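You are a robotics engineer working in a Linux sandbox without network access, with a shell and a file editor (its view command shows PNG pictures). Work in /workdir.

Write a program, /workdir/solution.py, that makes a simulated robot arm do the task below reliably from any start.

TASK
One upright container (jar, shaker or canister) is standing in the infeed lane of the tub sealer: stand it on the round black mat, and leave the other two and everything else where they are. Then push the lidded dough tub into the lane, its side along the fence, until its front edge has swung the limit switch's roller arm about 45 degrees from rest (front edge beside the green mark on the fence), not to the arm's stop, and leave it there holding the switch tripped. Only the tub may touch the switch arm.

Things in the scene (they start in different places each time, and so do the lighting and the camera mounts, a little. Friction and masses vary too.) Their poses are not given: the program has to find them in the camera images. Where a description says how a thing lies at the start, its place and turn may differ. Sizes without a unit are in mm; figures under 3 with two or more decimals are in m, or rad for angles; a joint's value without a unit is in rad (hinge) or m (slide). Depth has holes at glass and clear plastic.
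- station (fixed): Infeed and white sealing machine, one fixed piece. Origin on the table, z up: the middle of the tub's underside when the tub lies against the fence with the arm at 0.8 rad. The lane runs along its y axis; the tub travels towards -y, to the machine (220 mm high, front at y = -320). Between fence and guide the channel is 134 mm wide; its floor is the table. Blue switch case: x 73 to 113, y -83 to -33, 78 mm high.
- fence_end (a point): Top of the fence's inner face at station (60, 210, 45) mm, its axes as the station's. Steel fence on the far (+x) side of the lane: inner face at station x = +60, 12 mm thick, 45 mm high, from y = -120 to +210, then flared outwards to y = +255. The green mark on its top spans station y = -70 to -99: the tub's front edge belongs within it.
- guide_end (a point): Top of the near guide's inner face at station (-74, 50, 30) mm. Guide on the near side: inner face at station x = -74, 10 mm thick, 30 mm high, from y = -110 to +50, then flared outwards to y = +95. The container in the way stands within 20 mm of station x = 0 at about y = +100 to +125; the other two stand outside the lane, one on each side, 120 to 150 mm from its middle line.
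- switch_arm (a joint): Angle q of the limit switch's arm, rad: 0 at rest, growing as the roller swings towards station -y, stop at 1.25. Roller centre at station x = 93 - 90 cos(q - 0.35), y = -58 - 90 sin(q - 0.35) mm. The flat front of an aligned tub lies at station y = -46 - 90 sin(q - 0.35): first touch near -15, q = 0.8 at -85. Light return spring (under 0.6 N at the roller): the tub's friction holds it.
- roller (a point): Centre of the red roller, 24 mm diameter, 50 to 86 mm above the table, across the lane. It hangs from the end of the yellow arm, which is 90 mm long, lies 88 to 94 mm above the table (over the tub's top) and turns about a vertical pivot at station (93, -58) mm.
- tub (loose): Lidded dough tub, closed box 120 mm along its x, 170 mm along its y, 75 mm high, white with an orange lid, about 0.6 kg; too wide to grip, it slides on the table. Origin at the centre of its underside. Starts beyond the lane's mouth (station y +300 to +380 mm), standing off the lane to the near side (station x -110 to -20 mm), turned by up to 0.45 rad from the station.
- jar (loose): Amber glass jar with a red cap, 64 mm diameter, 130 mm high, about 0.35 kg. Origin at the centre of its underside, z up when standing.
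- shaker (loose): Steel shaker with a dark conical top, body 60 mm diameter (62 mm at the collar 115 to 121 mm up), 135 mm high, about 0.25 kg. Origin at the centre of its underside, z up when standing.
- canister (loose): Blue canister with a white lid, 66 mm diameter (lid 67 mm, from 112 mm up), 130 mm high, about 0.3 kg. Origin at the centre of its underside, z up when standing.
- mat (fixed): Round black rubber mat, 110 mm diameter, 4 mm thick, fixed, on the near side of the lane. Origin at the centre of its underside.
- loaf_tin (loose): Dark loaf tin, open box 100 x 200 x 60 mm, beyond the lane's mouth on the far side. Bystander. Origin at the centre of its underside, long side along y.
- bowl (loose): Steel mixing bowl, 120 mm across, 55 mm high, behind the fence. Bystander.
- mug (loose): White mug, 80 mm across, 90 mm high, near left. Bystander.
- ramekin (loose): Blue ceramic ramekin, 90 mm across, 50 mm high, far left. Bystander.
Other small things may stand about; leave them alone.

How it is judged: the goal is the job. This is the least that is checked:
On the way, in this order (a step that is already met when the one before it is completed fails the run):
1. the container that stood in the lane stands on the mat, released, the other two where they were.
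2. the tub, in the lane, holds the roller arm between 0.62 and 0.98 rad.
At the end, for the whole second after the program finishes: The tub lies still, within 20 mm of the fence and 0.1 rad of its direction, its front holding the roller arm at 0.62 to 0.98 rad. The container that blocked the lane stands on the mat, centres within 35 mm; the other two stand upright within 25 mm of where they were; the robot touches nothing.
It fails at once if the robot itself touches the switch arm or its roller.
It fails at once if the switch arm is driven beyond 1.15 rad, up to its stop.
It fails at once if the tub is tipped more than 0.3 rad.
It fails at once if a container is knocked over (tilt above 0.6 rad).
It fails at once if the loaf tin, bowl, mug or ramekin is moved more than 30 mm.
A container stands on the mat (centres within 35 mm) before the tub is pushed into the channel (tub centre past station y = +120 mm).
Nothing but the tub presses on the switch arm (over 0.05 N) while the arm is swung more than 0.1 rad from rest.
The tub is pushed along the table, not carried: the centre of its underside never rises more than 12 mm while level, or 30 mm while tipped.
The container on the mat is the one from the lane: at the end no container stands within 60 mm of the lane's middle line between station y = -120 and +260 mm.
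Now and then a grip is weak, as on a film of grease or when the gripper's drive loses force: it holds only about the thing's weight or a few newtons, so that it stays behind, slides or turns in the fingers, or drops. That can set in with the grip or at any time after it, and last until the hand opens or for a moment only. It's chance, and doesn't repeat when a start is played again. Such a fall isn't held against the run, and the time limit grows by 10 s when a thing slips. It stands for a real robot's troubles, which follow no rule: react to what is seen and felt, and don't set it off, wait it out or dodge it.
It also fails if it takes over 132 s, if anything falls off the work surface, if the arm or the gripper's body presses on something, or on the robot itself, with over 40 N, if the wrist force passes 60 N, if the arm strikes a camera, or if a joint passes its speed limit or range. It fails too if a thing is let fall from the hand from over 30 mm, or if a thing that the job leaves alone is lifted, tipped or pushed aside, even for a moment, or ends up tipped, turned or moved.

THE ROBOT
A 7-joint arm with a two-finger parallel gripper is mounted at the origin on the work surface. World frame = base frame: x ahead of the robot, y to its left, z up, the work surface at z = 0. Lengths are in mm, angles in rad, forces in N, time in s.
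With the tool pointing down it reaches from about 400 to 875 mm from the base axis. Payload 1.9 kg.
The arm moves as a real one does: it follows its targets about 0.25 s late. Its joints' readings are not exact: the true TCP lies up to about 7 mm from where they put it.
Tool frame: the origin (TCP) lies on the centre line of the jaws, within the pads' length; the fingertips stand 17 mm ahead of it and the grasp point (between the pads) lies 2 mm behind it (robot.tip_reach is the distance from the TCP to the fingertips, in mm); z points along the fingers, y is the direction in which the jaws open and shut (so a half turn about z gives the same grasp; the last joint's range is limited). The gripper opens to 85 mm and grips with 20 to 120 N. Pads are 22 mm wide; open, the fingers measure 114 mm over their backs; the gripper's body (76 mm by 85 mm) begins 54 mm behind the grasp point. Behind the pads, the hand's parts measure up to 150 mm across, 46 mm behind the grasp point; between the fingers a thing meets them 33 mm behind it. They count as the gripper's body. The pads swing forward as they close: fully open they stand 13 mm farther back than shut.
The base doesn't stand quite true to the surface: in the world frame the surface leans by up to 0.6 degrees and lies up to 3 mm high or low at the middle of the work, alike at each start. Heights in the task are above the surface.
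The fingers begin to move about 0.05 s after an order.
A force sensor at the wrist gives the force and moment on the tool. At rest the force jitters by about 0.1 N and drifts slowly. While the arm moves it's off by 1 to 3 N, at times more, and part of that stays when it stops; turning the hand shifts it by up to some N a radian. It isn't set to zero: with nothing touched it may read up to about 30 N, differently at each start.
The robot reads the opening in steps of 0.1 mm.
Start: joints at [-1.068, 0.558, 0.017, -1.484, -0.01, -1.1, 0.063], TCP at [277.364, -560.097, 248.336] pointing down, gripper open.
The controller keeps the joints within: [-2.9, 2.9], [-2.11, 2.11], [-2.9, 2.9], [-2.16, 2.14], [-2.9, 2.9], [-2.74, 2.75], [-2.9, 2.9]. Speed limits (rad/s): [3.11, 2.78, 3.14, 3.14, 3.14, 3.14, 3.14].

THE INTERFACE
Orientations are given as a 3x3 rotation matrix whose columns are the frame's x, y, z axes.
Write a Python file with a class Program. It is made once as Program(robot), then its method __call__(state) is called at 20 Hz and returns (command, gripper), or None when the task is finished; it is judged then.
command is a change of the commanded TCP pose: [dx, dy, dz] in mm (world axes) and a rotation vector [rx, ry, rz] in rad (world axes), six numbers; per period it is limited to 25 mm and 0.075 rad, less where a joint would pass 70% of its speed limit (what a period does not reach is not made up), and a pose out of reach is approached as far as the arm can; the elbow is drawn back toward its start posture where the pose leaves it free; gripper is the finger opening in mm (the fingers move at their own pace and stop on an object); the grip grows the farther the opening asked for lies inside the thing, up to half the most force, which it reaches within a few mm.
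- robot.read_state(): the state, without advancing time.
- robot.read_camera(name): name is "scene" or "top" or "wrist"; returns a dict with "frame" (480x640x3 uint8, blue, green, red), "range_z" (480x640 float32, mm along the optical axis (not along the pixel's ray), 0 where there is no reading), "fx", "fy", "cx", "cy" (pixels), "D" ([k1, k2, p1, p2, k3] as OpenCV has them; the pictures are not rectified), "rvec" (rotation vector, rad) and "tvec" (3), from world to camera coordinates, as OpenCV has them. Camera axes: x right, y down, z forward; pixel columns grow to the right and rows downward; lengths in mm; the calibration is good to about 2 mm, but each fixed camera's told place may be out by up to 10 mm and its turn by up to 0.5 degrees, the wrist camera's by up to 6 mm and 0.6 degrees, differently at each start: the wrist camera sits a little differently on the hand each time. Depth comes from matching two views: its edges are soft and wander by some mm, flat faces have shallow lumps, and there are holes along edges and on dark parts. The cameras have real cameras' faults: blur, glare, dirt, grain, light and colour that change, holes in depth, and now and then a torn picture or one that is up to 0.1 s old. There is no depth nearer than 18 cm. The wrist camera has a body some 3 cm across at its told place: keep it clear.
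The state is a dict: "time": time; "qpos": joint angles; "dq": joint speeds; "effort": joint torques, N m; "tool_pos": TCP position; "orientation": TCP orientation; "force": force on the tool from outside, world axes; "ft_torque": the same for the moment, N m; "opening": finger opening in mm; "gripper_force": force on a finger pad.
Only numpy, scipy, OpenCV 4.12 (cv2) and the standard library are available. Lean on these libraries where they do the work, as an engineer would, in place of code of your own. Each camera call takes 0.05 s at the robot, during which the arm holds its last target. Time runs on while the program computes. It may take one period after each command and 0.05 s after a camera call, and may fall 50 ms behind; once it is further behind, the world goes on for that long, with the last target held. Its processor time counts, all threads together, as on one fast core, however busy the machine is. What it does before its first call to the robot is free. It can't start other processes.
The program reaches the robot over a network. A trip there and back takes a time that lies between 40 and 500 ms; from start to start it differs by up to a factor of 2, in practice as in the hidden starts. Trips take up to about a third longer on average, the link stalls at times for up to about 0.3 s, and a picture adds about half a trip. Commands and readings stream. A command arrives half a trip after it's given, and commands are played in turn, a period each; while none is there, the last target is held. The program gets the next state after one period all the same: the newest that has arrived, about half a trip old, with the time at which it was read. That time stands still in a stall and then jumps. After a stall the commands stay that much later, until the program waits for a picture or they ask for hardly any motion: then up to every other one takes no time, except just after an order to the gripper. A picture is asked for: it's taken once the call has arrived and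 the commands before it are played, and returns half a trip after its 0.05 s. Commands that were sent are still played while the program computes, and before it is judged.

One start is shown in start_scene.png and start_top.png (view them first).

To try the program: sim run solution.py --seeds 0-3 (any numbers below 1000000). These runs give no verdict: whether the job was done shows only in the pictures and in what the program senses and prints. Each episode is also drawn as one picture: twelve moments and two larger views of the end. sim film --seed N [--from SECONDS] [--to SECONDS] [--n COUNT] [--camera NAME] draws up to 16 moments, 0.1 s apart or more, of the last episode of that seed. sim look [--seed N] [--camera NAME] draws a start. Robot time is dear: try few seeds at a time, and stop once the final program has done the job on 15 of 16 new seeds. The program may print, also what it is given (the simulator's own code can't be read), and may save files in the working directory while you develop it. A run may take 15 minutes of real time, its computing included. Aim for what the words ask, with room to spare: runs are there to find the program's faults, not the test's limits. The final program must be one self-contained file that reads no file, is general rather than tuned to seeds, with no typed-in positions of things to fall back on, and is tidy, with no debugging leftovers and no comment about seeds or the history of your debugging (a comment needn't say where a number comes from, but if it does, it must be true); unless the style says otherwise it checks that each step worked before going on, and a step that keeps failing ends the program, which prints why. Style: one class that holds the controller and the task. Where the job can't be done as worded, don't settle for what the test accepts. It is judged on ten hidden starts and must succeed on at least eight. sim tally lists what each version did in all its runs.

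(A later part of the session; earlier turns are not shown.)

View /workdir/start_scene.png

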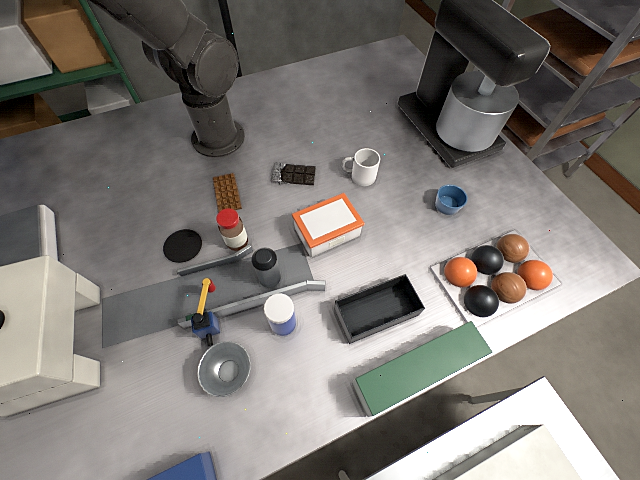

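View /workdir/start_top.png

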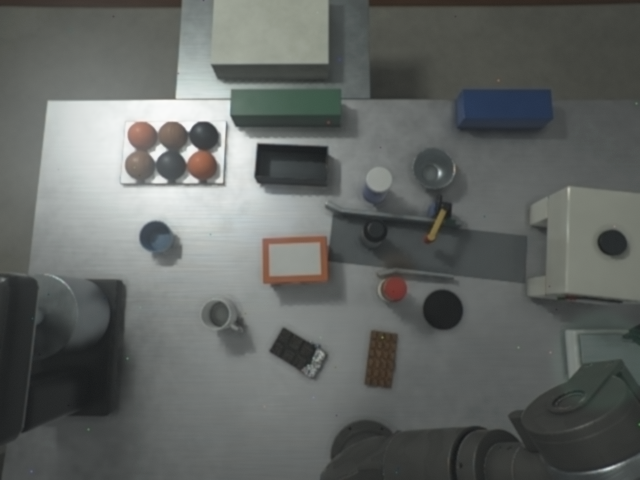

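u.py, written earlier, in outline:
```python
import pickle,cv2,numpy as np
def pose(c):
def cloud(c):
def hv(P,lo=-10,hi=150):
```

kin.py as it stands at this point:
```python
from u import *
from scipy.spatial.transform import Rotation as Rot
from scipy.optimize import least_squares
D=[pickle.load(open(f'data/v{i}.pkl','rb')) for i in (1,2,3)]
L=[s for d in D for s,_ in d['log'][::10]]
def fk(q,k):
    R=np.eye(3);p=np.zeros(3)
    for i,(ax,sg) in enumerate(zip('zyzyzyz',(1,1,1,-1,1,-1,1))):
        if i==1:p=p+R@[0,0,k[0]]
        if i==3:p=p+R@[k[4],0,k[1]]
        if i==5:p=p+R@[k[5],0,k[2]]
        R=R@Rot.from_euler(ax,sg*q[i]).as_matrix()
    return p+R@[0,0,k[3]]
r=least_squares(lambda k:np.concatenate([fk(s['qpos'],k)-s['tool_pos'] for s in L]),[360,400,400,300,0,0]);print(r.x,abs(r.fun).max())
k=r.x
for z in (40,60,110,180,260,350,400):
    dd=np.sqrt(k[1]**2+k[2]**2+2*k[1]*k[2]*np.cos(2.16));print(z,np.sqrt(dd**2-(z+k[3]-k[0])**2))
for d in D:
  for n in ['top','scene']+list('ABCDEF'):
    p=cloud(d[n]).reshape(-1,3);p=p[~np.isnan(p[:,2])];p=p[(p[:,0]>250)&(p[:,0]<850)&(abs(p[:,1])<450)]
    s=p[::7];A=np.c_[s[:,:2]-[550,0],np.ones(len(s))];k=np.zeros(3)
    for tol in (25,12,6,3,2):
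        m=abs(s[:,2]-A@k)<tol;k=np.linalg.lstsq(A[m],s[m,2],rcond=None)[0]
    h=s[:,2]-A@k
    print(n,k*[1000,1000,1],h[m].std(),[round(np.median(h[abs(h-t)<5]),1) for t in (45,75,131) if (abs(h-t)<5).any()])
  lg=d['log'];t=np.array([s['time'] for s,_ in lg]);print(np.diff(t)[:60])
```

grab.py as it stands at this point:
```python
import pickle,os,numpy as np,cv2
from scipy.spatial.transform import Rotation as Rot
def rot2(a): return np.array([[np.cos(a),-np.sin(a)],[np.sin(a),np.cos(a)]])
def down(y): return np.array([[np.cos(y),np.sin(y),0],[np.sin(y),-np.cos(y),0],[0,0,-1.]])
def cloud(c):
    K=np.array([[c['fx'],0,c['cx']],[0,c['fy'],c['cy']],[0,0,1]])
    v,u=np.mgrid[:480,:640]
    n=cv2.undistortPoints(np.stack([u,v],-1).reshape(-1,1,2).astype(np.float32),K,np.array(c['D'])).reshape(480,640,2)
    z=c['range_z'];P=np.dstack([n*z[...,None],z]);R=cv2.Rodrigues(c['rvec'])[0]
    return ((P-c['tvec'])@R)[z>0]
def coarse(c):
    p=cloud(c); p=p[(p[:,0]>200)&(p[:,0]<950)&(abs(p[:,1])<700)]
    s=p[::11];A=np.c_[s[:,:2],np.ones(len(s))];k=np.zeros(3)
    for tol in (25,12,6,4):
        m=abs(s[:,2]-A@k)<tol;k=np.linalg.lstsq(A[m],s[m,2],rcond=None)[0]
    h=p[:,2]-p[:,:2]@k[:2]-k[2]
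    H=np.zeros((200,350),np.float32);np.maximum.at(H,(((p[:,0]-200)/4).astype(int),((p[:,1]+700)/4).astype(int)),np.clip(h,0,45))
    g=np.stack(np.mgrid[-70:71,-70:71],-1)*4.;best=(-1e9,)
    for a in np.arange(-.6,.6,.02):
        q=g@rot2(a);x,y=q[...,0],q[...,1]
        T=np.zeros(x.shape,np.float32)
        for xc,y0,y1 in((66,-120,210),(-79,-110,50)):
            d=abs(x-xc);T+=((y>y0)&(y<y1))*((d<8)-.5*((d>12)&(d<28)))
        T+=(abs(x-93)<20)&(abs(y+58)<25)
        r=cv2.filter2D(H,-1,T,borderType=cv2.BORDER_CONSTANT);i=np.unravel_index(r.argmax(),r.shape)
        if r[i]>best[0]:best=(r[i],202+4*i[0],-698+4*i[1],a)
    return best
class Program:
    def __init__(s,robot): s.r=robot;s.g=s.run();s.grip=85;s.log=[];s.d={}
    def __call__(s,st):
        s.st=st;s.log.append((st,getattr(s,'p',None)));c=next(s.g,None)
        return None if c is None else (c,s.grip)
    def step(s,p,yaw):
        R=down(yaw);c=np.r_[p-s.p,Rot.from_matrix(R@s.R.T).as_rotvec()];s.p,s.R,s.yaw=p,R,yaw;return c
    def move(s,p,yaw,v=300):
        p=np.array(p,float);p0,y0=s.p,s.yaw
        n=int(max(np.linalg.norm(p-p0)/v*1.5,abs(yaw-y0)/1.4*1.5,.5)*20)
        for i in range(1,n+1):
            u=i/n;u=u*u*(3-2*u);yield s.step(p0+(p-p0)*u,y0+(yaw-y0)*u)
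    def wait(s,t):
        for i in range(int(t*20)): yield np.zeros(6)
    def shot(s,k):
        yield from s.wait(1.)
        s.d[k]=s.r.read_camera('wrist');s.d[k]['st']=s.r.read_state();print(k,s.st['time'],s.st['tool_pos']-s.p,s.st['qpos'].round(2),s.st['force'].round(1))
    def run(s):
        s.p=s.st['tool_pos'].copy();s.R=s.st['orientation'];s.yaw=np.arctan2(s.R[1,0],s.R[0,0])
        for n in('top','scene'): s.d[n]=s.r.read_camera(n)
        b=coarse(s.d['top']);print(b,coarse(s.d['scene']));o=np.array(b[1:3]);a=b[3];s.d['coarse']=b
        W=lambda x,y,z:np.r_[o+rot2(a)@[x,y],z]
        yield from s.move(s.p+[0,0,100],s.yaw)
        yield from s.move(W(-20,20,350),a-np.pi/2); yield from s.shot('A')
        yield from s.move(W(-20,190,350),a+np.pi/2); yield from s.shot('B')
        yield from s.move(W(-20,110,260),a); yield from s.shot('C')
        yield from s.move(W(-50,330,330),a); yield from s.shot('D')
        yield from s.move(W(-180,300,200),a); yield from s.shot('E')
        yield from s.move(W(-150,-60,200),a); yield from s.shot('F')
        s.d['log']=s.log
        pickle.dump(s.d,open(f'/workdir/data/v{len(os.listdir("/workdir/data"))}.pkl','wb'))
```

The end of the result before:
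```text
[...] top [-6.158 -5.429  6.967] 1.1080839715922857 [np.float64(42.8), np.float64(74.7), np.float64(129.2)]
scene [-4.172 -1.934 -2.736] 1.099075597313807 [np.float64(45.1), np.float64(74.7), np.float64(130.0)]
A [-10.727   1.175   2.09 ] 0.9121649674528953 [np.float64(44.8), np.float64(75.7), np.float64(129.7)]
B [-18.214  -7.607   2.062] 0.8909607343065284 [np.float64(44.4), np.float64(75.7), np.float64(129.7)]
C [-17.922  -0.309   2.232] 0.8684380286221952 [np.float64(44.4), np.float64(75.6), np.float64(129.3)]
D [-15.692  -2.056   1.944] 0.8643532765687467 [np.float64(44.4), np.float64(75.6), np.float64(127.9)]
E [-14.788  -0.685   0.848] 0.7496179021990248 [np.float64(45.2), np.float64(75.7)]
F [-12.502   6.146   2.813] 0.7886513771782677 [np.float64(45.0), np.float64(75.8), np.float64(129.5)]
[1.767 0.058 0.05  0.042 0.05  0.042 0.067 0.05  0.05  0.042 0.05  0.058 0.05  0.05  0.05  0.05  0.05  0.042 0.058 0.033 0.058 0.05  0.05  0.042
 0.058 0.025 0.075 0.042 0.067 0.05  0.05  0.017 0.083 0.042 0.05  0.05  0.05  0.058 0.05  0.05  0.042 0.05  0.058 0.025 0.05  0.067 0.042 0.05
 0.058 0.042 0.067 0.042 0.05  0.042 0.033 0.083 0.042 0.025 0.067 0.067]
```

```bash
cd /workdir; cat > kin.py <<'E'
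from u import *
import itertools
from scipy.spatial.transform import Rotation as Rot
from scipy.optimize import least_squares
D=[pickle.load(open(f'data/v{i}.pkl','rb')) for i in (1,2,3)]
L=[s for d in D for s,_ in d['log'][::10]]
def frames(q,sg):
    R=np.eye(3);o=[]
    for i,ax in enumerate('zyzyzyz'):
        R=R@Rot.from_euler(ax,sg[i]*q[i]).as_matrix();o.append(R)
    return o
for a,b in itertools.product((1,-1),(1,-1)):
    sg=(1,1,a,-1,b,-1,1)
    row=lambda F:np.c_[[0,0,1],F[0][:,:2],F[2],F[4],F[6][:,2]]
    A=np.vstack([row(frames(s['qpos'],sg)) for s in L]);y=np.concatenate([s['tool_pos'] for s in L])
    k=np.linalg.lstsq(A,y,rcond=1e-4)[0];print(sg,k,abs(A@k-y).max())
    if abs(A@k-y).max()<3:
        for q2 in np.arange(.2,.8,.1): print(row(frames([0,q2,0,-2.16,0,-(np.pi-2.16-q2),0],sg))@k)
E
python3 kin.py
```

```text
(1, 1, 1, -1, 1, -1, 1) [301.42   0.    90.    -0.   -69.8  509.82  -0.   -54.02 395.69 305.42] 1.0231815394945443e-12
[380.014 -33.82  214.8  ]
[399.959 -33.82  175.769]
[415.908 -33.82  134.941]
[427.701 -33.82   92.726]
[435.221 -33.82   49.544]
[438.392 -33.82    5.826]
[437.183 -33.82  -37.989]
(1, 1, 1, -1, -1, -1, 1) [  -0.054   -4.062   87.812    3.577 -167.536  508.513    1.404   46.108  398.267   -0.951] 3.4916213482216563
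(1, 1, -1, -1, 1, -1, 1) [-888.155  231.818   42.172 -159.316  194.707  489.477  104.388 -261.658  350.732 -920.012] 45.660196652619426
(1, 1, -1, -1, -1, -1, 1) [-1645.9     656.273     2.551  -476.394  -687.047   472.774    97.956   658.972   216.556 -1507.996] 88.52690447177591
```

```bash
cd /workdir; cat > solution.py <<'E'
"""Clear the tub sealer's lane, then push the dough tub in until it trips the limit switch.

The fixed cameras give a rough map; the wrist camera, calibrated from two opposed views,
gives everything the hand touches. The tub is steered along arcs that two spread
fingertips can hold it on, with a look after each push.

Points in the plane are complex numbers x + iy, in mm, in the station's frame unless named
world. Heights are above the table. A hand pose is [x, y, height, yaw, lean].
"""
import itertools

import cv2
import numpy as np
from scipy import ndimage, optimize
from scipy.spatial.transform import Rotation

PERIOD = 0.05

# Station and things
FENCE_X, GUIDE_X = 60.0, -74.0
PIVOT, ARM_LENGTH, ARM_REST = 93 - 58j, 90.0, -0.35
ROLLER = PIVOT - ARM_LENGTH * np.exp(1j * ARM_REST)
ARM_GOAL, ARM_GOOD, ARM_ALLOWED = 0.8, 0.72, (0.62, 0.98)
TUB_HALF, TUB_HEIGHT = (60.0, 85.0), 75.0
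CONTAINER_RADIUS, MAT_RADIUS, MAT_HEIGHT = 34.0, 55.0, 4.0

# Hand
OPEN, GRIP, SPREAD = 85.0, 45.0, 60.0      # openings: free, holding, pushing
PAD_HALF = 11.0
PUSH_HALF = 38.0          # half the distance between the pushing fingers' outer edges
WRIST_LENGTH = 305.0      # TCP to the wrist's centre
CAMERA_AHEAD = 66.0       # wrist camera from the TCP, along the tool's x
GRASP_RADIUS, PUSH_RADIUS = 434.0, 450.0   # least radius of the wrist at those heights
MAX_LEAN = 0.3

# Motion
TRAVEL_HEIGHT, PUSH_HEIGHT = 175.0, 63.0
GRASP_DEPTH = 24.0        # TCP below the container's top
LIFT = 68.0               # clears the guide even if the container slides to the fingertips
STANDOFF = 14.0
GATE = -6 + 215j          # the tub is straight from here on, clear of both rails
FORCE_LIMIT = 22.0

# Maps: [x, y] cells from a corner
CELL = 4.0
WORLD_CORNER, WORLD_SHAPE = 200 - 700j, (200, 350)
MAP_CORNER, MAP_SHAPE = -360 - 300j, (160, 230)


class Program:
    def __init__(self, robot):
        self.robot = robot
        self.arcs = self.arc_library()
        self.rays = {}
        self.origin, self.heading = 0j, 0.0      # the station in the world
        self.table = np.zeros(3)                 # world z = table . (x, y, 1)
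        self.slope = None                        # the table's slope as the hand sees it
        self.camera_shift = 0j                   # wrist camera's mounting error, hand frame
        self.opening = OPEN
        self.steps = self.task()

    def __call__(self, state):
        self.state = state
        try:
            return next(self.steps), self.opening
        except StopIteration:
            return None

    # ------------------------------------------------------------------ task

    def task(self):
        self.resync()
        try:
            self.survey()
            yield from self.measure_lane()
            yield from self.clear_lane()
            yield from self.feed_tub()
            yield from self.trip_switch()
            self.report("done")
        except RuntimeError as error:
            self.report(f"stopped: {error}")

    def report(self, text):
        print(f"{self.state['time']:6.1f} s  {text}")

    def survey(self):
        """Find the station, containers, tub, mat and obstacles with the fixed cameras."""
        for _ in range(4):
            try:
                return self.read_layout([self.picture("top"), self.picture("scene")])
            except RuntimeError as error:
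                problem = error
        raise problem

    def measure_lane(self):
        """Calibrate the wrist camera, then place the station and containers exactly."""
        yield from self.move_world(self.pose + [0, 0, 100, 0, 0], settle=False)
        for _ in range(3):
            views = []
            for place, height, yaw in ((-20 - 40j, 330, -np.pi / 2),
                                       (self.container, 290, -np.pi / 2),
                                       (self.container, 290, np.pi / 2)):
                views.append((yield from self.look(place, height, yaw)))
            try:
                return self.read_lane(views)
            except RuntimeError as error:
                problem = error
                self.report(f"{error}; looking again")
        raise problem

    def clear_lane(self):
        for _ in range(5):
            last_held = yield from self.carry_container()
            yield from self.find_container(last_held)
            miss = abs(self.container - self.mat)
            self.report(f"container stands {miss:.0f} mm from the mat's centre")
            if miss < 22:
                return
        raise RuntimeError("the container could not be stood on the mat")

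    def carry_container(self):
        """One try at taking the container to the mat. Returns where the hand let it go."""
        start, goal = self.container, self.within_reach(self.mat)
        height = self.container_height - GRASP_DEPTH
        yaw = self.free_yaw(start)
        self.opening = OPEN
        yield from self.move(start, TRAVEL_HEIGHT, yaw)
        yield from self.move(start, height, yaw, speed=90, guard=True)
        yield from self.set_fingers(GRIP)
        if self.holding():
            self.dbg("grip")
            yield from self.move(start, height + LIFT, yaw, speed=90, guard=True)
            self.dbg("lifted")
        if self.holding():
            route = self.route(start, goal)
            path = self.polyline([self.hand(p, height + LIFT, y) for p, y in
                                  zip(route, np.linspace(yaw, self.free_yaw(goal), len(route)))])
            yield from self.follow(path, speed=170, guard=True, keep=self.holding)
        if self.holding():
            self.dbg("over")
            yield from self.set_down(height + MAT_HEIGHT)
        if not self.holding():
            self.report("the container slipped from the fingers")
        yield from self.set_fingers(OPEN)
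        place, _, yaw = self.here()
        yield from self.move(place, TRAVEL_HEIGHT + 10, yaw, speed=150, settle=False)
        return place

    def holding(self):
        return self.state["opening"] > GRIP + 5

    def set_down(self, height):
        """Lower the held container until the wrist feels it stand."""
        place, _, yaw = self.here()
        yield from self.move(place, height + 6, yaw, speed=70)
        unloaded = self.state["force"][2]
        lowest = self.hand(place, height - 6, yaw)[2]
        while self.pose[2] > lowest and self.holding():
            if self.state["force"][2] - unloaded > 4:
                yield self.command(self.pose + [0, 0, self.state["tool_pos"][2] - self.pose[2], 0, 0])
                self.report(f"touch {self.pose[2]-lowest-6:.1f}")
                return
            yield self.command(self.pose - [0, 0, 3 * PERIOD, 0, 0])

    def find_container(self, near):
        """Look for the carried container, upright, round where it was let go."""
        for height in (290, 360, 420):
            view = yield from self.look(near, height, self.here()[2])
            found = [(place, top) for place, top in self.containers_in(*self.in_station(view))
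                     if np.abs(place - self.neighbours).min() > 45]
            if found:
                self.container, self.container_height = min(found, key=lambda c: abs(c[0] - near))
                return
        raise RuntimeError("the container is not standing where it left the hand")

    def feed_tub(self):
        """Line the tub up with the lane, then push it in along the fence."""
        for _ in range(7):
            yield from self.find_tub()
            strain, entry = self.entry_arc(*self.tub)
            if strain < 1 and self.arc_is_clear(*self.tub, entry)[0]:
                self.report(f"pushing the tub into the lane {strain:.2f}")
                inside = [(3 + 70j, 0.0), (3 + 1j * self.tub_y(ARM_GOAL - 0.02), 0.0)]
                yield from self.push(self.along(*self.tub, entry) + inside, entry)
                return
            arc = self.plan_push()
            poses = self.along(*self.tub, arc)
            self.report(f"push {np.round(arc,2)} to {poses[-1][0]:.1f} {poses[-1][1]:.3f}")
            yield from self.push(poses, arc)
        raise RuntimeError("the tub could not be lined up with the lane")

    def trip_switch(self):
        """Check the switch arm's angle, and push on if it falls short."""
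        for tries_left in (3, 2, 1, 0):
            view = yield from self.find_tub()
            place, turn = self.tub
            angle = self.arm_angle(*self.in_station(view))
            gap = FENCE_X - TUB_HALF[0] - place.real
            self.report(f"switch arm at {angle:.2f} rad, tub {gap:.0f} mm from the fence")
            if abs(gap) > 18 or abs(turn) > 0.09:
                raise RuntimeError("the tub does not lie along the fence")
            if angle >= ARM_GOOD or not tries_left:
                break
            short = self.tub_y(angle) - self.tub_y(ARM_GOAL)
            yield from self.push([self.tub, (2 + 1j * (place.imag - short), 0.0)],
                                 self.entry_arc(place, turn)[1])
        if not ARM_ALLOWED[0] < angle < ARM_ALLOWED[1]:
            raise RuntimeError("the switch arm is outside its window")

    def find_tub(self):
        for height in (350, 400, 440):
            view = yield from self.look(self.tub[0], height, self.here()[2])
            tub = self.tub_in(*self.in_station(view), tolerance=7)
            if tub is not None:
                self.tub = tub
                self.report(f"tub at ({tub[0].real:.0f}, {tub[0].imag:.0f}), turned {tub[1]:.3f}")
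                return view
        raise RuntimeError("the tub was not found")

    def push(self, poses, arc):
        """Take the tub through poses (place, turn), the fingers where the arc puts them."""
        places, turns = map(np.array, zip(*poses))
        tips, ahead = self.fingers(places, turns, arc)
        lean = self.lean_needed(tips - STANDOFF * ahead, ahead).max()
        tips = tips - ahead * (PAD_HALF * (1 / np.cos(lean) - 1)
                               + (TUB_HEIGHT - PUSH_HEIGHT) * np.tan(lean))
        yaws = np.unwrap(np.angle(ahead))
        half_turns = self.half_turns(tips, yaws)
        yaws, lean = yaws + np.pi * half_turns, lean * (-1) ** abs(half_turns)
        first, last = tips[0] - STANDOFF * ahead[0], tips[-1] - STANDOFF * ahead[-1]
        self.opening = SPREAD
        yield from self.move(first, TRAVEL_HEIGHT, yaws[0], lean)
        yield from self.move(first, PUSH_HEIGHT, yaws[0], lean, speed=130, guard=True)
        path = [self.pose] + [self.hand(p, PUSH_HEIGHT, y, lean) for p, y in zip(tips, yaws)]
        yield from self.follow(self.polyline(path), speed=70, guard=True)
        yield from self.move(last, PUSH_HEIGHT + 4, yaws[-1], lean, speed=60, settle=False)
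        yield from self.move(last, TRAVEL_HEIGHT, yaws[-1], lean, speed=200, settle=False)
        self.tub = poses[-1]

    @staticmethod
    def tub_y(angle):
        """Where the tub's centre lies when its front holds the switch arm at this angle."""
        return TUB_HALF[1] - 46 - ARM_LENGTH * np.sin(angle + ARM_REST)

    # -------------------------------------------------------------- planning

    def within_reach(self, place):
        world = self.to_world(place)
        return self.to_station(world * max(1, GRASP_RADIUS / abs(world)))

    def posts(self):
        """What a carried container or the fingers must miss: centres and radii."""
        arm = np.linspace(PIVOT, ROLLER, 6)
        return np.r_[self.neighbours, arm], np.r_[[CONTAINER_RADIUS] * 2, 32, [13] * 5]

    def free_yaw(self, place):
        """The yaw nearest to jaws-along-the-lane that leaves the open fingers room."""
        centres, radii = self.posts()
        yaws = np.linspace(-1.5, 1.5, 21)
        fingers = place + 1j * np.exp(1j * yaws)[:, None] * np.array([-55, -45, 45, 55])
        room = (np.abs(fingers[..., None] - centres) - radii).min(axis=(1, 2))
        return yaws[np.argmax(np.minimum(room, 40) - 2 * np.abs(yaws))]

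    def route(self, start, goal):
        """Start, a corner and goal: a short way that keeps clear of the posts."""
        centres, radii = self.posts()
        grid = np.arange(-90, 91, 6)
        corners = ((start + goal) / 2 + grid[:, None] + 1j * grid).reshape(-1, 1)
        share = np.linspace(0.1, 1, 16)
        way = np.hstack([start + (corners - start) * share, goal + (corners - goal) * share])
        room = (np.abs(way[..., None] - centres) - radii).min(axis=(1, 2)) - CONTAINER_RADIUS
        length = (np.abs(corners - start) + np.abs(corners - goal))[:, 0]
        return [start, corners[np.argmax(np.minimum(room, 30) - 0.1 * length), 0], goal]

    # An arc is (face, drift, turn, length, offset). The fingers push the tub towards its
    # own +x, +y, -x or -y (face 0 to 3), `offset` to the left of that face's middle; its
    # centre travels `length`, at the angle `drift` to the push, while it turns by `turn`.

    @staticmethod
    def face_size(face):
        """The tub's half depth along a push on this face, and the face's half width."""
        side = np.asarray(face) % 2 == 0
        return np.where(side, *TUB_HALF), np.where(side, *TUB_HALF[::-1])

    def line_of_force(self, face, drift, curvature):
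        """Slant of the force that an arc needs, and where it crosses the pushed face."""
        depth, width = self.face_size(face)
        force, moment = 0, 0
        for a, b in itertools.product((-1, 1), repeat=2):
            corner = a * depth + 1j * b * width
            slide = np.exp(1j * drift) + 1j * curvature * corner
            slide = slide / (np.abs(slide) + 1e-9)
            force, moment = force + slide, moment + (np.conj(corner) * slide).imag
        forward = np.maximum(force.real, 1e-3)
        return force.imag / forward, -(moment + depth * force.imag) / forward

    @staticmethod
    def strain(slant, off_centre):
        """Below 1, both fingers stay on the tub and don't slide, with room to spare."""
        return np.hypot(slant / 0.35, off_centre / (PUSH_HALF - 12))

    def arc_library(self):
        """Arcs that the fingers can hold the tub on, as columns, and their strains."""
        face, drift, curvature, length = (a.ravel() for a in np.meshgrid(
            np.arange(4), np.linspace(-0.4, 0.4, 11), np.linspace(-0.014, 0.014, 29),
            np.r_[10:60:6, 66:140:9]))
        slant, crossing = self.line_of_force(face, drift, curvature)
        room = self.face_size(face)[1] - PUSH_HALF - 10
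        offset = np.clip(crossing, -room, room)
        strain = self.strain(slant, crossing - offset)
        good = (strain < 0.9) & (np.abs(curvature * length) < 0.7)
        return np.array([face, drift, curvature * length, length, offset])[:, good], strain[good]

    @staticmethod
    def advance(place, turn, arc, share=1.0):
        face, drift, swing, length, _ = arc
        swing = swing * share
        chord = length * share * np.sinc(swing / (2 * np.pi))
        direction = turn + face * np.pi / 2 + drift + swing / 2
        return place + chord * np.exp(1j * direction), turn + swing

    def along(self, place, turn, arc):
        return [self.advance(place, turn, arc, share) for share in np.linspace(0, 1, 13)]

    def fingers(self, place, turn, arc):
        """The TCP's place against the tub, and the direction of the push."""
        ahead = np.exp(1j * (turn + arc[0] * np.pi / 2))
        return place + ahead * (1j * arc[4] - self.face_size(arc[0])[0] - PAD_HALF), ahead

    def entry_arc(self, place, turn):
        """The push from behind that ends straight at the gate: its strain, and the arc."""
        chord = GATE.real - np.real(place) - 1j * np.maximum(np.imag(place) - GATE.imag, 40)
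        length = np.abs(chord) / np.sinc(turn / (2 * np.pi))
        drift = np.angle(1j * chord) - turn / 2
        offset = np.clip(self.neighbours.real.mean(), -7, 7)    # hand midway between them
        slant, crossing = self.line_of_force(3, drift, -turn / length)
        arc = np.array(np.broadcast_arrays(3, drift, -turn, length, offset))
        return self.strain(slant, crossing - offset), arc

    def lean_needed(self, tip, ahead):
        """Lean of the hand into the push that keeps the wrist far enough from the base."""
        world = self.to_world(tip)
        outward = (ahead * np.exp(1j * self.heading) * np.conj(world)).real / np.abs(world)
        lack = np.maximum(PUSH_RADIUS - np.abs(world), 0)
        return np.arcsin(np.minimum(lack / (WRIST_LENGTH * np.maximum(outward, 1e-3)), 1))

    def arc_is_clear(self, place, turn, arcs):
        """For each arc: the hand can reach it, and hand and tub miss everything else."""
        arcs = np.reshape(arcs, (5, -1))
        x, y = TUB_HALF
        corners = np.array([x + 1j * y, -x + 1j * y, -x - 1j * y, x - 1j * y])
        outline = np.linspace(corners, np.roll(corners, 1), 4, endpoint=False).reshape(-1, 1)
        clear = np.ones(arcs.shape[1], bool)
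        for share in (0, 0.25, 0.5, 0.75, 1):
            now, angle = self.advance(place, turn, arcs, share)
            rim = now + outline * np.exp(1j * angle)
            loose_room = self.room("tub", rim).min(axis=0)
            rail_room = np.minimum(
                FENCE_X - rim.real + np.clip(rim.imag - 210, 0, None) * 0.35 + 200 * (rim.imag > 275),
                rim.real - GUIDE_X + 200 * (rim.imag > 115)).min(axis=0)
            if share == 0:
                least = np.minimum(loose_room - 2, 14), np.minimum(rail_room - 1, 2)
            clear &= (loose_room >= least[0]) & (rail_room >= least[1])
            tip, ahead = self.fingers(now, angle, arcs)
            tip = tip - ahead * STANDOFF * (share == 0)
            across = 1j * ahead * np.array([[-1], [0], [1]])
            clear &= self.room("fingers", tip + 36 * across).min(axis=0) > 24
            clear &= self.room("hand", tip + 45 * across).min(axis=0) > 42
            clear &= self.lean_needed(tip, ahead) < MAX_LEAN
        return clear

    def room(self, kind, points):
        return self.clearance[kind][self.cells(points, MAP_CORNER, MAP_SHAPE)]

    def plan_push(self):
        """The first of one or two pushes after which the tub can enter the lane."""
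        arcs, strains = self.arcs
        clear = self.arc_is_clear(*self.tub, arcs)
        if not clear.any():
            raise RuntimeError("there is no room to push the tub")
        first, effort = arcs[:, clear], 0.4 * strains[clear] + 0.001 * arcs[3, clear]
        places, turns = self.advance(*self.tub, first)
        cost = self.entry_cost(places, turns) + effort
        if cost.min() < 0.9:
            return first[:, cost.argmin()]
        random = np.random.default_rng(0)
        a, b = random.integers(len(effort), size=120000), random.integers(len(strains), size=120000)
        ends = self.advance(places[a], turns[a], arcs[:, b])
        pair_cost = self.entry_cost(*ends) + effort[a] + 0.4 * strains[b] + 0.001 * arcs[3, b]
        best = np.argsort(pair_cost)[:1500]
        best = best[self.arc_is_clear(places[a[best]], turns[a[best]], arcs[:, b[best]])]
        if len(best) and pair_cost[best[0]] + 0.2 < cost.min():
            return first[:, a[best[0]]]
        return first[:, cost.argmin()]

    def entry_cost(self, places, turns):
        """How hard it is to enter the lane from these poses; a short run-up counts against."""
        cost, arcs = self.entry_arc(places, turns)
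        cost = cost + np.maximum(290 - places.imag, 0) / 60
        near = cost < 1.3
        cost[near] += ~self.arc_is_clear(places[near], turns[near], arcs[:, near])
        return cost

    # ------------------------------------------------------------ perception

    def picture(self, name):
        """A camera's picture with its rays, its place and the table's plane, in the world."""
        shot = self.robot.read_camera(name)
        if name not in self.rays:
            matrix = np.array([[shot["fx"], 0, shot["cx"]], [0, shot["fy"], shot["cy"]], [0, 0, 1]])
            pixels = np.mgrid[:480, :640][::-1].reshape(2, -1).T.astype(np.float32)
            flat = cv2.undistortPoints(pixels[:, None], matrix, np.asarray(shot["D"]))[:, 0]
            self.rays[name] = np.c_[flat, np.ones(len(flat), np.float32)]
        rotation = cv2.Rodrigues(np.asarray(shot["rvec"], float))[0]
        camera = -rotation.T @ shot["tvec"]
        rays = self.rays[name] @ rotation
        depth = shot["range_z"].ravel()
        points = (rays * depth[:, None])[depth > 0] + camera
        sample = points[::13]
        sample = sample[(np.abs(sample[:, 0] - 550) < 320) & (np.abs(sample[:, 1]) < 600)]
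        terms, plane = np.c_[sample[:, :2], np.ones(len(sample))], np.zeros(3)
        for band in (22, 12, 6, 3, 2):
            level = np.abs(sample[:, 2] - terms @ plane) < band
            if level.sum() < 200:
                raise RuntimeError(f"the {name} camera does not show the table")
            plane = np.linalg.lstsq(terms[level], sample[level, 2], rcond=None)[0]
        return dict(frame=shot["frame"], rays=rays, camera=camera, points=points, plane=plane)

    @staticmethod
    def levelled(view, slope=0j):
        """World places and heights of a view's points, tipped to give the table this slope."""
        x, y, z = view["points"].T
        a, b, c = view["plane"]
        return x + 1j * y + (a + 1j * b - slope) * (z - view["camera"][2]), z - a * x - b * y - c

    def in_station(self, view):
        """Places and heights of a wrist view's points, with the camera's errors taken out."""
        world, heights = self.levelled(view, self.slope)
        return self.to_station(world + self.camera_shift * view["facing"]), heights

    @staticmethod
    def cells(points, corner, shape):
        offset = (points - corner) / CELL
        return (np.clip(offset.real, 0, shape[0] - 1).astype(int),
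                np.clip(offset.imag, 0, shape[1] - 1).astype(int))

    @staticmethod
    def cell_centres(corner, shape):
        rows, columns = np.indices(shape)
        return corner + CELL * (rows + 0.5 + 1j * (columns + 0.5))

    def raster(self, points, values, corner=MAP_CORNER, shape=MAP_SHAPE):
        """Mean value in each cell of a map; NaN where there is none."""
        index = np.ravel_multi_index(self.cells(points, corner, shape), shape)
        count = np.bincount(index, minlength=np.prod(shape))
        total = np.bincount(index, values, minlength=np.prod(shape))
        mean = np.where(count > 0, total / np.maximum(count, 1), np.nan).reshape(shape)
        mean[[0, -1], :] = mean[:, [0, -1]] = np.nan
        return mean.astype(np.float32)

    def hulls(self, points):
        """Convex outline and members of each connected patch of points."""
        cells = self.cells(points, MAP_CORNER, MAP_SHAPE)
        filled = np.zeros(MAP_SHAPE, np.uint8)
        filled[cells] = 1
        solid = cv2.morphologyEx(filled, cv2.MORPH_CLOSE, np.ones((3, 3), np.uint8))
        solid = cv2.morphologyEx(solid, cv2.MORPH_OPEN, np.ones((3, 3), np.uint8))
        count, labels = cv2.connectedComponents(cv2.dilate(solid, np.ones((3, 3), np.uint8)))
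        for label in range(1, count):
            member = labels[cells] == label
            if member.sum() > 60:
                yield cv2.convexHull(np.c_[points[member].real, points[member].imag]
                                     .astype(np.float32)), member

    def containers_in(self, points, heights):
        """Centre and height of every upright container that is wholly in view."""
        tall = (heights > 112) & (heights < 150)
        found = []
        for hull, member in self.hulls(points[tall]):
            sides = cv2.minAreaRect(hull)[1]
            if 44 < min(sides) and max(sides) < min(84, min(sides) + 14):
                moments = cv2.moments(hull)
                found.append((complex(moments["m10"], moments["m01"]) / moments["m00"],
                              np.clip(np.percentile(heights[tall][member], 80), 130, 135)))
        return found

    def tub_in(self, points, heights, tolerance):
        """Place and turn of the tub's lid, or None."""
        lid = (np.abs(heights - TUB_HEIGHT) < 6) & (np.abs(points - PIVOT) > 31)
        for hull, _ in self.hulls(points[lid]):
            centre, sides, degrees = cv2.minAreaRect(hull)
            if np.abs(np.sort(sides) - 2 * np.array(TUB_HALF)).max() < tolerance:
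                turn = np.radians(degrees) + (np.pi / 2 if sides[0] > sides[1] else 0)
                return complex(*centre), (turn + np.pi / 2) % np.pi - np.pi / 2
        return None

    def arm_angle(self, points, heights):
        reach = PIVOT - points[(heights > 86) & (heights < 100)]
        reach = reach[(np.abs(reach) > 45) & (np.abs(reach) < 102) & (reach.real > 0)]
        if len(reach) < 100:
            raise RuntimeError("the switch arm is not in view")
        return np.median(np.angle(reach)) - ARM_REST

    def match_station(self, world, heights):
        """Rough origin and heading of the station: the best match of its rails and switch."""
        relief = np.nan_to_num(self.raster(world, np.clip(heights, 0, 45), WORLD_CORNER, WORLD_SHAPE))
        window = self.cell_centres(-70.5 * CELL * (1 + 1j), (141, 141))

        def match(heading):
            local = window * np.exp(-1j * heading)
            x, y = local.real, local.imag
            model = ((np.abs(x - PIVOT.real) < 20) & (np.abs(y - PIVOT.imag) < 25)).astype(np.float32)
            for middle, low, high in ((FENCE_X + 6, -120, 210), (GUIDE_X - 5, -110, 50)):
                away = np.abs(x - middle)
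                model += (y > low) * (y < high) * ((away < 8) - 0.5 * (away > 12) * (away < 28))
            score = cv2.filter2D(relief, -1, model, borderType=cv2.BORDER_CONSTANT)
            return score.max(), score.argmax(), heading

        heading = max(map(match, np.arange(-0.6, 0.61, 0.04)))[2]
        _, cell, heading = max(map(match, heading + np.arange(-0.03, 0.031, 0.01)))
        return self.cell_centres(WORLD_CORNER, WORLD_SHAPE).flat[cell], heading

    def match_mat(self, view, origin, heading):
        """Score and place of the best dark disc on the table on the lane's near side."""
        a, b, c = view["plane"]
        x, y, z = view["camera"]
        rays = view["rays"] @ np.array([[1, 0, -a], [0, 1, -b], [a, b, 1]])
        reach = (z - a * x - b * y - c - MAT_HEIGHT) / np.maximum(-rays[:, 2], 1e-3)
        floor = (x + 1j * y + reach * (rays[:, 0] + 1j * rays[:, 1]) - origin) * np.exp(-1j * heading)
        grey = self.raster(floor, np.log(cv2.cvtColor(view["frame"], cv2.COLOR_BGR2GRAY).ravel() + 8.0))
        gaps = ndimage.distance_transform_edt(np.isnan(grey), return_distances=False, return_indices=True)
        disc = np.abs(self.cell_centres(-16.5 * CELL * (1 + 1j), (33, 33))) > MAT_RADIUS
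        score = cv2.matchTemplate(grey[tuple(gaps)], disc.astype(np.float32), cv2.TM_CCOEFF_NORMED)
        places = self.cell_centres(MAP_CORNER, MAP_SHAPE)[16:-16, 16:-16]
        score[places.real > GUIDE_X - 40] = -1
        return score.max(), places.flat[score.argmax()]

    def read_layout(self, views):
        """Each fixed camera is tied to the station by itself, which cancels its own error."""
        clouds, mats, frames = [], [], []
        for view in views:
            world, heights = self.levelled(view)
            origin, heading = self.match_station(world, heights)
            frames.append((origin, heading))
            clouds.append(((world - origin) * np.exp(-1j * heading), heights))
            mats.append(self.match_mat(view, origin, heading))
        (origin, heading), (other_origin, other_heading) = frames
        if abs(origin - other_origin) > 50 or abs(heading - other_heading) > 0.06:
            raise RuntimeError("the fixed cameras disagree about the station")
        self.origin, self.heading = (origin + other_origin) / 2, (heading + other_heading) / 2

        good = [place for score, place in mats if score > 0.7 and abs(place - max(mats)[1]) < 15]
        if not good:
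            raise RuntimeError("the mat was not found")
        self.mat = np.mean(good)

        clouds.append(tuple(map(np.concatenate, zip(*clouds))))
        tubs = [self.tub_in(*cloud, tolerance=18) for cloud in clouds]
        self.tub = next((tub for tub in tubs if tub is not None), None)
        if self.tub is None:
            raise RuntimeError("the tub was not found")

        places = [place for cloud in clouds[::-1] for place, _ in self.containers_in(*cloud)
                  if abs(place.real) < 190 and -120 < place.imag < 260]
        groups = [[p for p in places if low < p.real < high]
                  for low, high in ((-190, GUIDE_X), (GUIDE_X, FENCE_X), (FENCE_X, 190))]
        if not all(groups):
            raise RuntimeError("the three containers were not all found")
        self.container, self.neighbours = groups[1][0], np.array([groups[0][0], groups[2][0]])
        self.map_obstacles(*(self.raster(*cloud) for cloud in clouds[:2]))

    def map_obstacles(self, top, scene):
        """Distance from each cell to what the tub, the fingers or the hand could run into."""
        relief = cv2.medianBlur(np.nan_to_num(np.where(np.isnan(top), scene, top)), 3)
        places = self.cell_centres(MAP_CORNER, MAP_SHAPE)
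        on_tub = (places - self.tub[0]) * np.exp(-1j * self.tub[1])
        relief[(np.abs(on_tub.real) < TUB_HALF[0] + 20) & (np.abs(on_tub.imag) < TUB_HALF[1] + 20)] = 0
        relief[np.abs(places - self.container) < CONTAINER_RADIUS + 22] = 0
        x, y = places.real, places.imag
        lane = (x > GUIDE_X - 12) & (x < FENCE_X + 25 + 0.35 * np.maximum(y - 200, 0)) & (y < 272)
        fence = (np.abs(x - FENCE_X - 6 - 0.35 * np.maximum(y - 210, 0)) < 7) & (y < 258)
        masks = dict(tub=(relief > 6) & ~lane, fingers=(relief > 35) | fence, hand=relief > 80)
        self.clearance = {kind: CELL * ndimage.distance_transform_edt(~mask)
                          for kind, mask in masks.items()}

    def read_lane(self, views):
        """Use a view of the switch and two opposed views of the container in the lane."""
        self.slope = np.mean([complex(*view["plane"][:2]) for view in views[1:]])
        self.camera_shift = 0j
        seen = []
        for view in views[1:]:
            seen += [found for found in self.containers_in(*self.in_station(view))
                     if abs(found[0] - self.container) < 40][:1]
        if len(seen) < 2:
            raise RuntimeError("the wrist camera does not show the container in the lane")
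        apart = self.to_world(seen[1][0]) - self.to_world(seen[0][0])
        self.camera_shift = apart / (views[1]["facing"] - views[2]["facing"])
        if abs(self.camera_shift) > 12:
            raise RuntimeError("the wrist camera's views disagree")

        points, heights = map(np.concatenate, zip(*map(self.in_station, views)))
        shift, turn = self.fit_station(points[::3], heights[::3])
        self.origin, self.heading = self.to_world(shift), self.heading + turn
        self.container = ((seen[0][0] + seen[1][0]) / 2 - shift) * np.exp(-1j * turn)
        self.container_height = (seen[0][1] + seen[1][1]) / 2
        for place, _ in self.containers_in((points - shift) * np.exp(-1j * turn), heights):
            self.neighbours[np.abs(self.neighbours - place) < 12] = place
        plane = np.mean([view["plane"] for view in views], axis=0)
        self.table = plane
        self.report(f"station {self.origin:.1f} {self.heading:.3f} shift {shift:.1f} {turn:.3f} cam {self.camera_shift:.1f} cont {self.container:.1f} {self.container_height:.1f} nb {self.neighbours.round(0)} mat {self.mat:.0f}")

    def fit_station(self, points, heights):
        """Shift and turn that lay the tops of fence, guide and switch arm on the points."""
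        bars = ((FENCE_X + 6 - 115j, FENCE_X + 6 + 200j, 45), (GUIDE_X - 5 - 105j, GUIDE_X - 5 + 40j, 30),
                (PIVOT + 0.3 * (ROLLER - PIVOT), ROLLER, 94))
        tops = [points[np.abs(heights - top) < 3.5] for _, _, top in bars]

        def beside(fit, points, start, end):
            local = (points - complex(*fit[:2])) * np.exp(-1j * fit[2] / 100)
            return (local - start) * abs(end - start) / (end - start)

        fit = np.zeros(3)
        for band in (30, 16, 11):
            chosen = []
            for top, (start, end, _) in zip(tops, bars):
                local = beside(fit, top, start, end)
                on_bar = (np.abs(local.imag) < band) & (local.real > 0) & (local.real < abs(end - start))
                if on_bar.sum() < 40:
                    raise RuntimeError("the wrist camera does not show the rails and the switch")
                chosen.append((top[on_bar], start, end))
            fit = optimize.least_squares(
                lambda f: np.concatenate([beside(f, *bar).imag for bar in chosen]),
                fit, loss="soft_l1", f_scale=6).x
        return complex(*fit[:2]), fit[2] / 100

    def look(self, place, height, yaw):
        """Take a wrist picture with this place in the part that the fingers leave free."""
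        behind = CAMERA_AHEAD - 0.08 * height
        yield from self.move(place - behind * np.exp(1j * yaw), height, yaw)
        view = self.picture("wrist")
        view["facing"] = np.exp(1j * self.pose[3])
        return view

    # ------------------------------------------------------------ controller

    def to_world(self, place):
        return self.origin + place * np.exp(1j * self.heading)

    def to_station(self, world):
        return (world - self.origin) * np.exp(-1j * self.heading)

    def hand(self, place, height, yaw, lean=0.0):
        """The world pose for a place, height and yaw at the station."""
        world = self.to_world(place)
        z = height + self.table @ [world.real, world.imag, 1]
        return np.array([world.real, world.imag, z, yaw + self.heading, lean])

    def here(self):
        """Place, height and yaw of the commanded pose."""
        x, y, z, yaw, _ = self.pose
        return self.to_station(x + 1j * y), z - self.table @ [x, y, 1], yaw - self.heading

    def half_turns(self, tips, yaws):
        """Half turns of the hand for a path: within the last joint's range, and near."""
        twist = yaws + self.heading - np.angle(self.to_world(tips))
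        options = [n for n in range(-2, 3) if np.abs(twist + n * np.pi).max() < 2.5]
        return min(options, key=lambda n: abs(yaws[0] + n * np.pi - self.here()[2]))

    def resync(self):
        """Take the measured pose as the commanded one."""
        self.rotation = Rotation.from_matrix(self.state["orientation"])
        yaw, lean, _ = self.rotation.as_euler("ZYX")
        self.pose = np.r_[self.state["tool_pos"], yaw, lean]

    def command(self, pose):
        rotation = Rotation.from_euler("ZYX", [pose[3], pose[4], np.pi])
        change = np.r_[pose[:3] - self.pose[:3], (rotation * self.rotation.inv()).as_rotvec()]
        self.pose, self.rotation = pose, rotation
        return change

    @staticmethod
    def polyline(poses):
        return np.array(poses)

    def move(self, place, height, yaw, lean=0.0, **how):
        yield from self.move_world(self.hand(place, height, yaw, lean), **how)

    def move_world(self, pose, **how):
        yield from self.follow(np.array([self.pose, pose]), **how)

    def follow(self, path, speed=380, settle=True, guard=False, keep=lambda: True):
        """Run through world poses with a soft start and stop, as long as keep() holds."""
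        legs = np.diff(path, axis=0)
        times = np.maximum(np.linalg.norm(legs[:, :3], axis=1) / speed,
                           np.linalg.norm(legs[:, 3:], axis=1) / min(1.35, speed / 140))
        times = np.r_[0, np.cumsum(times + 1e-6)]
        pace = np.convolve(np.ones(int(times[-1] / PERIOD) + 1), np.hanning(11)[1:-1])
        free = self.state["force"]
        for moment in np.cumsum(pace) / pace.sum() * times[-1]:
            if not keep():
                break
            if guard and np.linalg.norm(self.state["force"] - free) > FORCE_LIMIT:
                yield from self.give_way()
            yield self.command(np.array([np.interp(moment, times, axis) for axis in path.T]))
        if settle:
            yield from self.settle()

    def give_way(self):
        """After an unexpected contact: take the load off and end the run."""
        force = self.state["force"]
        back = self.pose.copy()
        back[:3] = self.state["tool_pos"]
        yield from self.move_world(back)
        raise RuntimeError(f"the hand ran into something (force {np.round(force)} N)")

    def settle(self):
        """Wait until the arm is at rest at the commanded pose."""
        for _ in range(60):
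            error = np.linalg.norm(self.state["tool_pos"] - self.pose[:3])
            twist = (Rotation.from_matrix(self.state["orientation"]) * self.rotation.inv()).magnitude()
            if error < 4 and twist < 0.02 and np.abs(self.state["dq"]).max() < 0.02:
                return
            yield np.zeros(6)
        raise RuntimeError(f"the arm stays {error:.0f} mm and {twist:.2f} rad from its target")

    def set_fingers(self, opening):
        """Order an opening and wait until the fingers have moved and come to rest."""
        self.opening = opening
        start, readings = self.state["opening"], {}
        for _ in range(60):
            yield np.zeros(6)
            now, width = self.state["time"], self.state["opening"]
            readings[now] = width
            recent = [w for t, w in readings.items() if t > now - 0.22]
            moved = abs(width - start) > 3 or abs(width - opening) < 2
            if moved and len(recent) > 2 and np.ptp(recent) < 0.4:
                return
        raise RuntimeError("the fingers do not follow their order")

    def dbg(self, tag):
        pass
E
cat > dev_tail.py <<'E'

import pickle, os, traceback, time as _t
_P = Program
class _R:
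    def __init__(s, r): s.r=r; s.pics=[]; s.tag=''
    def read_camera(s, n):
        c=s.r.read_camera(n); s.pics.append((n,s.tag,s.r.read_state(),c)); s.tag=''; return c
    def __getattr__(s,k): return getattr(s.r,k)
class Program(_P):
    def __init__(s, r):
        _P.__init__(s,_R(r)); s.log=[]
    def dbg(s,tag):
        s.robot.tag=tag; s.robot.read_camera('wrist')
    def __call__(s, st):
        try: o=_P.__call__(s,st)
        except Exception: print(traceback.format_exc()); o=None
        s.log.append((st,s.pose.copy(),s.opening))
        if o is None:
            n=len(os.listdir('/workdir/data')); f=f'/workdir/data/r{n}_{os.getpid()}.pkl'
            pickle.dump(dict(pics=s.robot.pics,log=s.log),open(f,'wb')); print(f)
        return o
E
cat > off.py <<'E'
from u import *
import solution as S,time
class R:
    def __init__(s,d): s.d=d
    def read_camera(s,n): return s.d[n]
ims=[]
for f in ('start0','v1','v2','v3'):
    d=pickle.load(open(f'data/{f}.pkl','rb'));P=S.Program(R(d));P.state={'time':0}
    t=time.process_time();V=[P.picture('top'),P.picture('scene')];P.read_layout(V)
    print(f,time.process_time()-t,P.origin,P.heading,P.mat,P.tub,P.container,P.neighbours,P.arcs[0].shape)
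    print([P.match_mat(v,*P.match_station(*P.levelled(v))) for v in V])
    ims.append(np.dstack([np.clip(P.clearance[k]*8,0,255) for k in ('tub','fingers','hand')]).astype(np.uint8)[::-1,::-1])
    for i in range(5):
        s,e=P.entry_arc(*P.tub)
        if s<1 and P.arc_is_clear(*P.tub,e)[0]: print(' enter',s);break
        t=time.process_time();a=P.plan_push();P.tub=P.advance(*P.tub,a);print(' ',a,P.tub,time.process_time()-t)
cv2.imwrite('m.png',cv2.resize(np.vstack([np.hstack(ims[:2]),np.hstack(ims[2:])]),None,fx=3,fy=3))
E
python3 off.py
```

View /workdir/m.png

```text
start0 1.4441676280000002 (592-128j) 0.13500000000000068 (-164-86j) ((-82.58499145507812+326.42388916015625j), np.float64(-0.09152419139248025)) (1.8505583766171865+97.96127443047386j) [-138.255+70.752j  133.284+97.378j] (5, 5752)
[(np.float32(0.9445853), np.complex128(-166-90j)), (np.float32(0.9581283), np.complex128(-162-82j))]
  [ 0.     0.     0.075 75.    -3.652] (np.complex128(-7.711964080301925+322.37499458001173j), np.float64(-0.016524191392480306)) 0.05452692199999998
 enter 0.07399516797463176
v1 1.4737137920000003 (568-100j) -0.11999999999999955 (-162-90j) ((-51.05271911621094+356.17340087890625j), np.float64(-0.40337782503772424)) (-6.977537392930828+113.40390176611518j) [-135.356 +68.582j  145.51 +111.76j ] (5, 5752)
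[(np.float32(0.9152251), np.complex128(-166-86j)), (np.float32(0.92009205), np.complex128(-158-94j))]
  [  0.     -0.24    0.348  58.    -20.008] (np.complex128(0.41395342835401294+330.07035736847325j), np.float64(-0.055377825037724204)) 0.04877166499999941
 enter 0.25062177378429645
v2 1.4527813319999998 (572-170j) -0.12999999999999956 (-158-152j) ((-54.33075714111328+323.2372131347656j), np.float64(-0.3254426794234817)) (12.220247715037727+114.07718609877325j) [-136.212 +72.328j  144.207+125.294j] (5, 5752)
[(np.float32(0.95226985), np.complex128(-162-154j)), (np.float32(0.9292508), np.complex128(-154-150j))]
  [  0.      0.      0.312  52.    -35.77 ] (np.complex128(-3.283092896443904+314.5038187333358j), np.float64(-0.013442679423481707)) 0.06396396899999957
 enter 0.13724814538851401
v3 1.3878936129999992 (582-154j) 0.030000000000000582 (-150-134j) ((-99.26496887207031+332.3966064453125j), np.float64(-0.3106465558811653)) (8.181086872750411+102.57307711801207j) [-136.477 +67.037j  136.622+113.902j] (5, 5752)
[(np.float32(0.93668205), np.complex128(-154-134j)), (np.float32(0.94420576), np.complex128(-146-134j))]
  [  0.      0.      0.42   84.    -25.699] (np.complex128(-16.302981015249188+324.0184595225138j), np.float64(0.10935344411883463)) 0.061884057000000325
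 enter 0.18571123211608442
```

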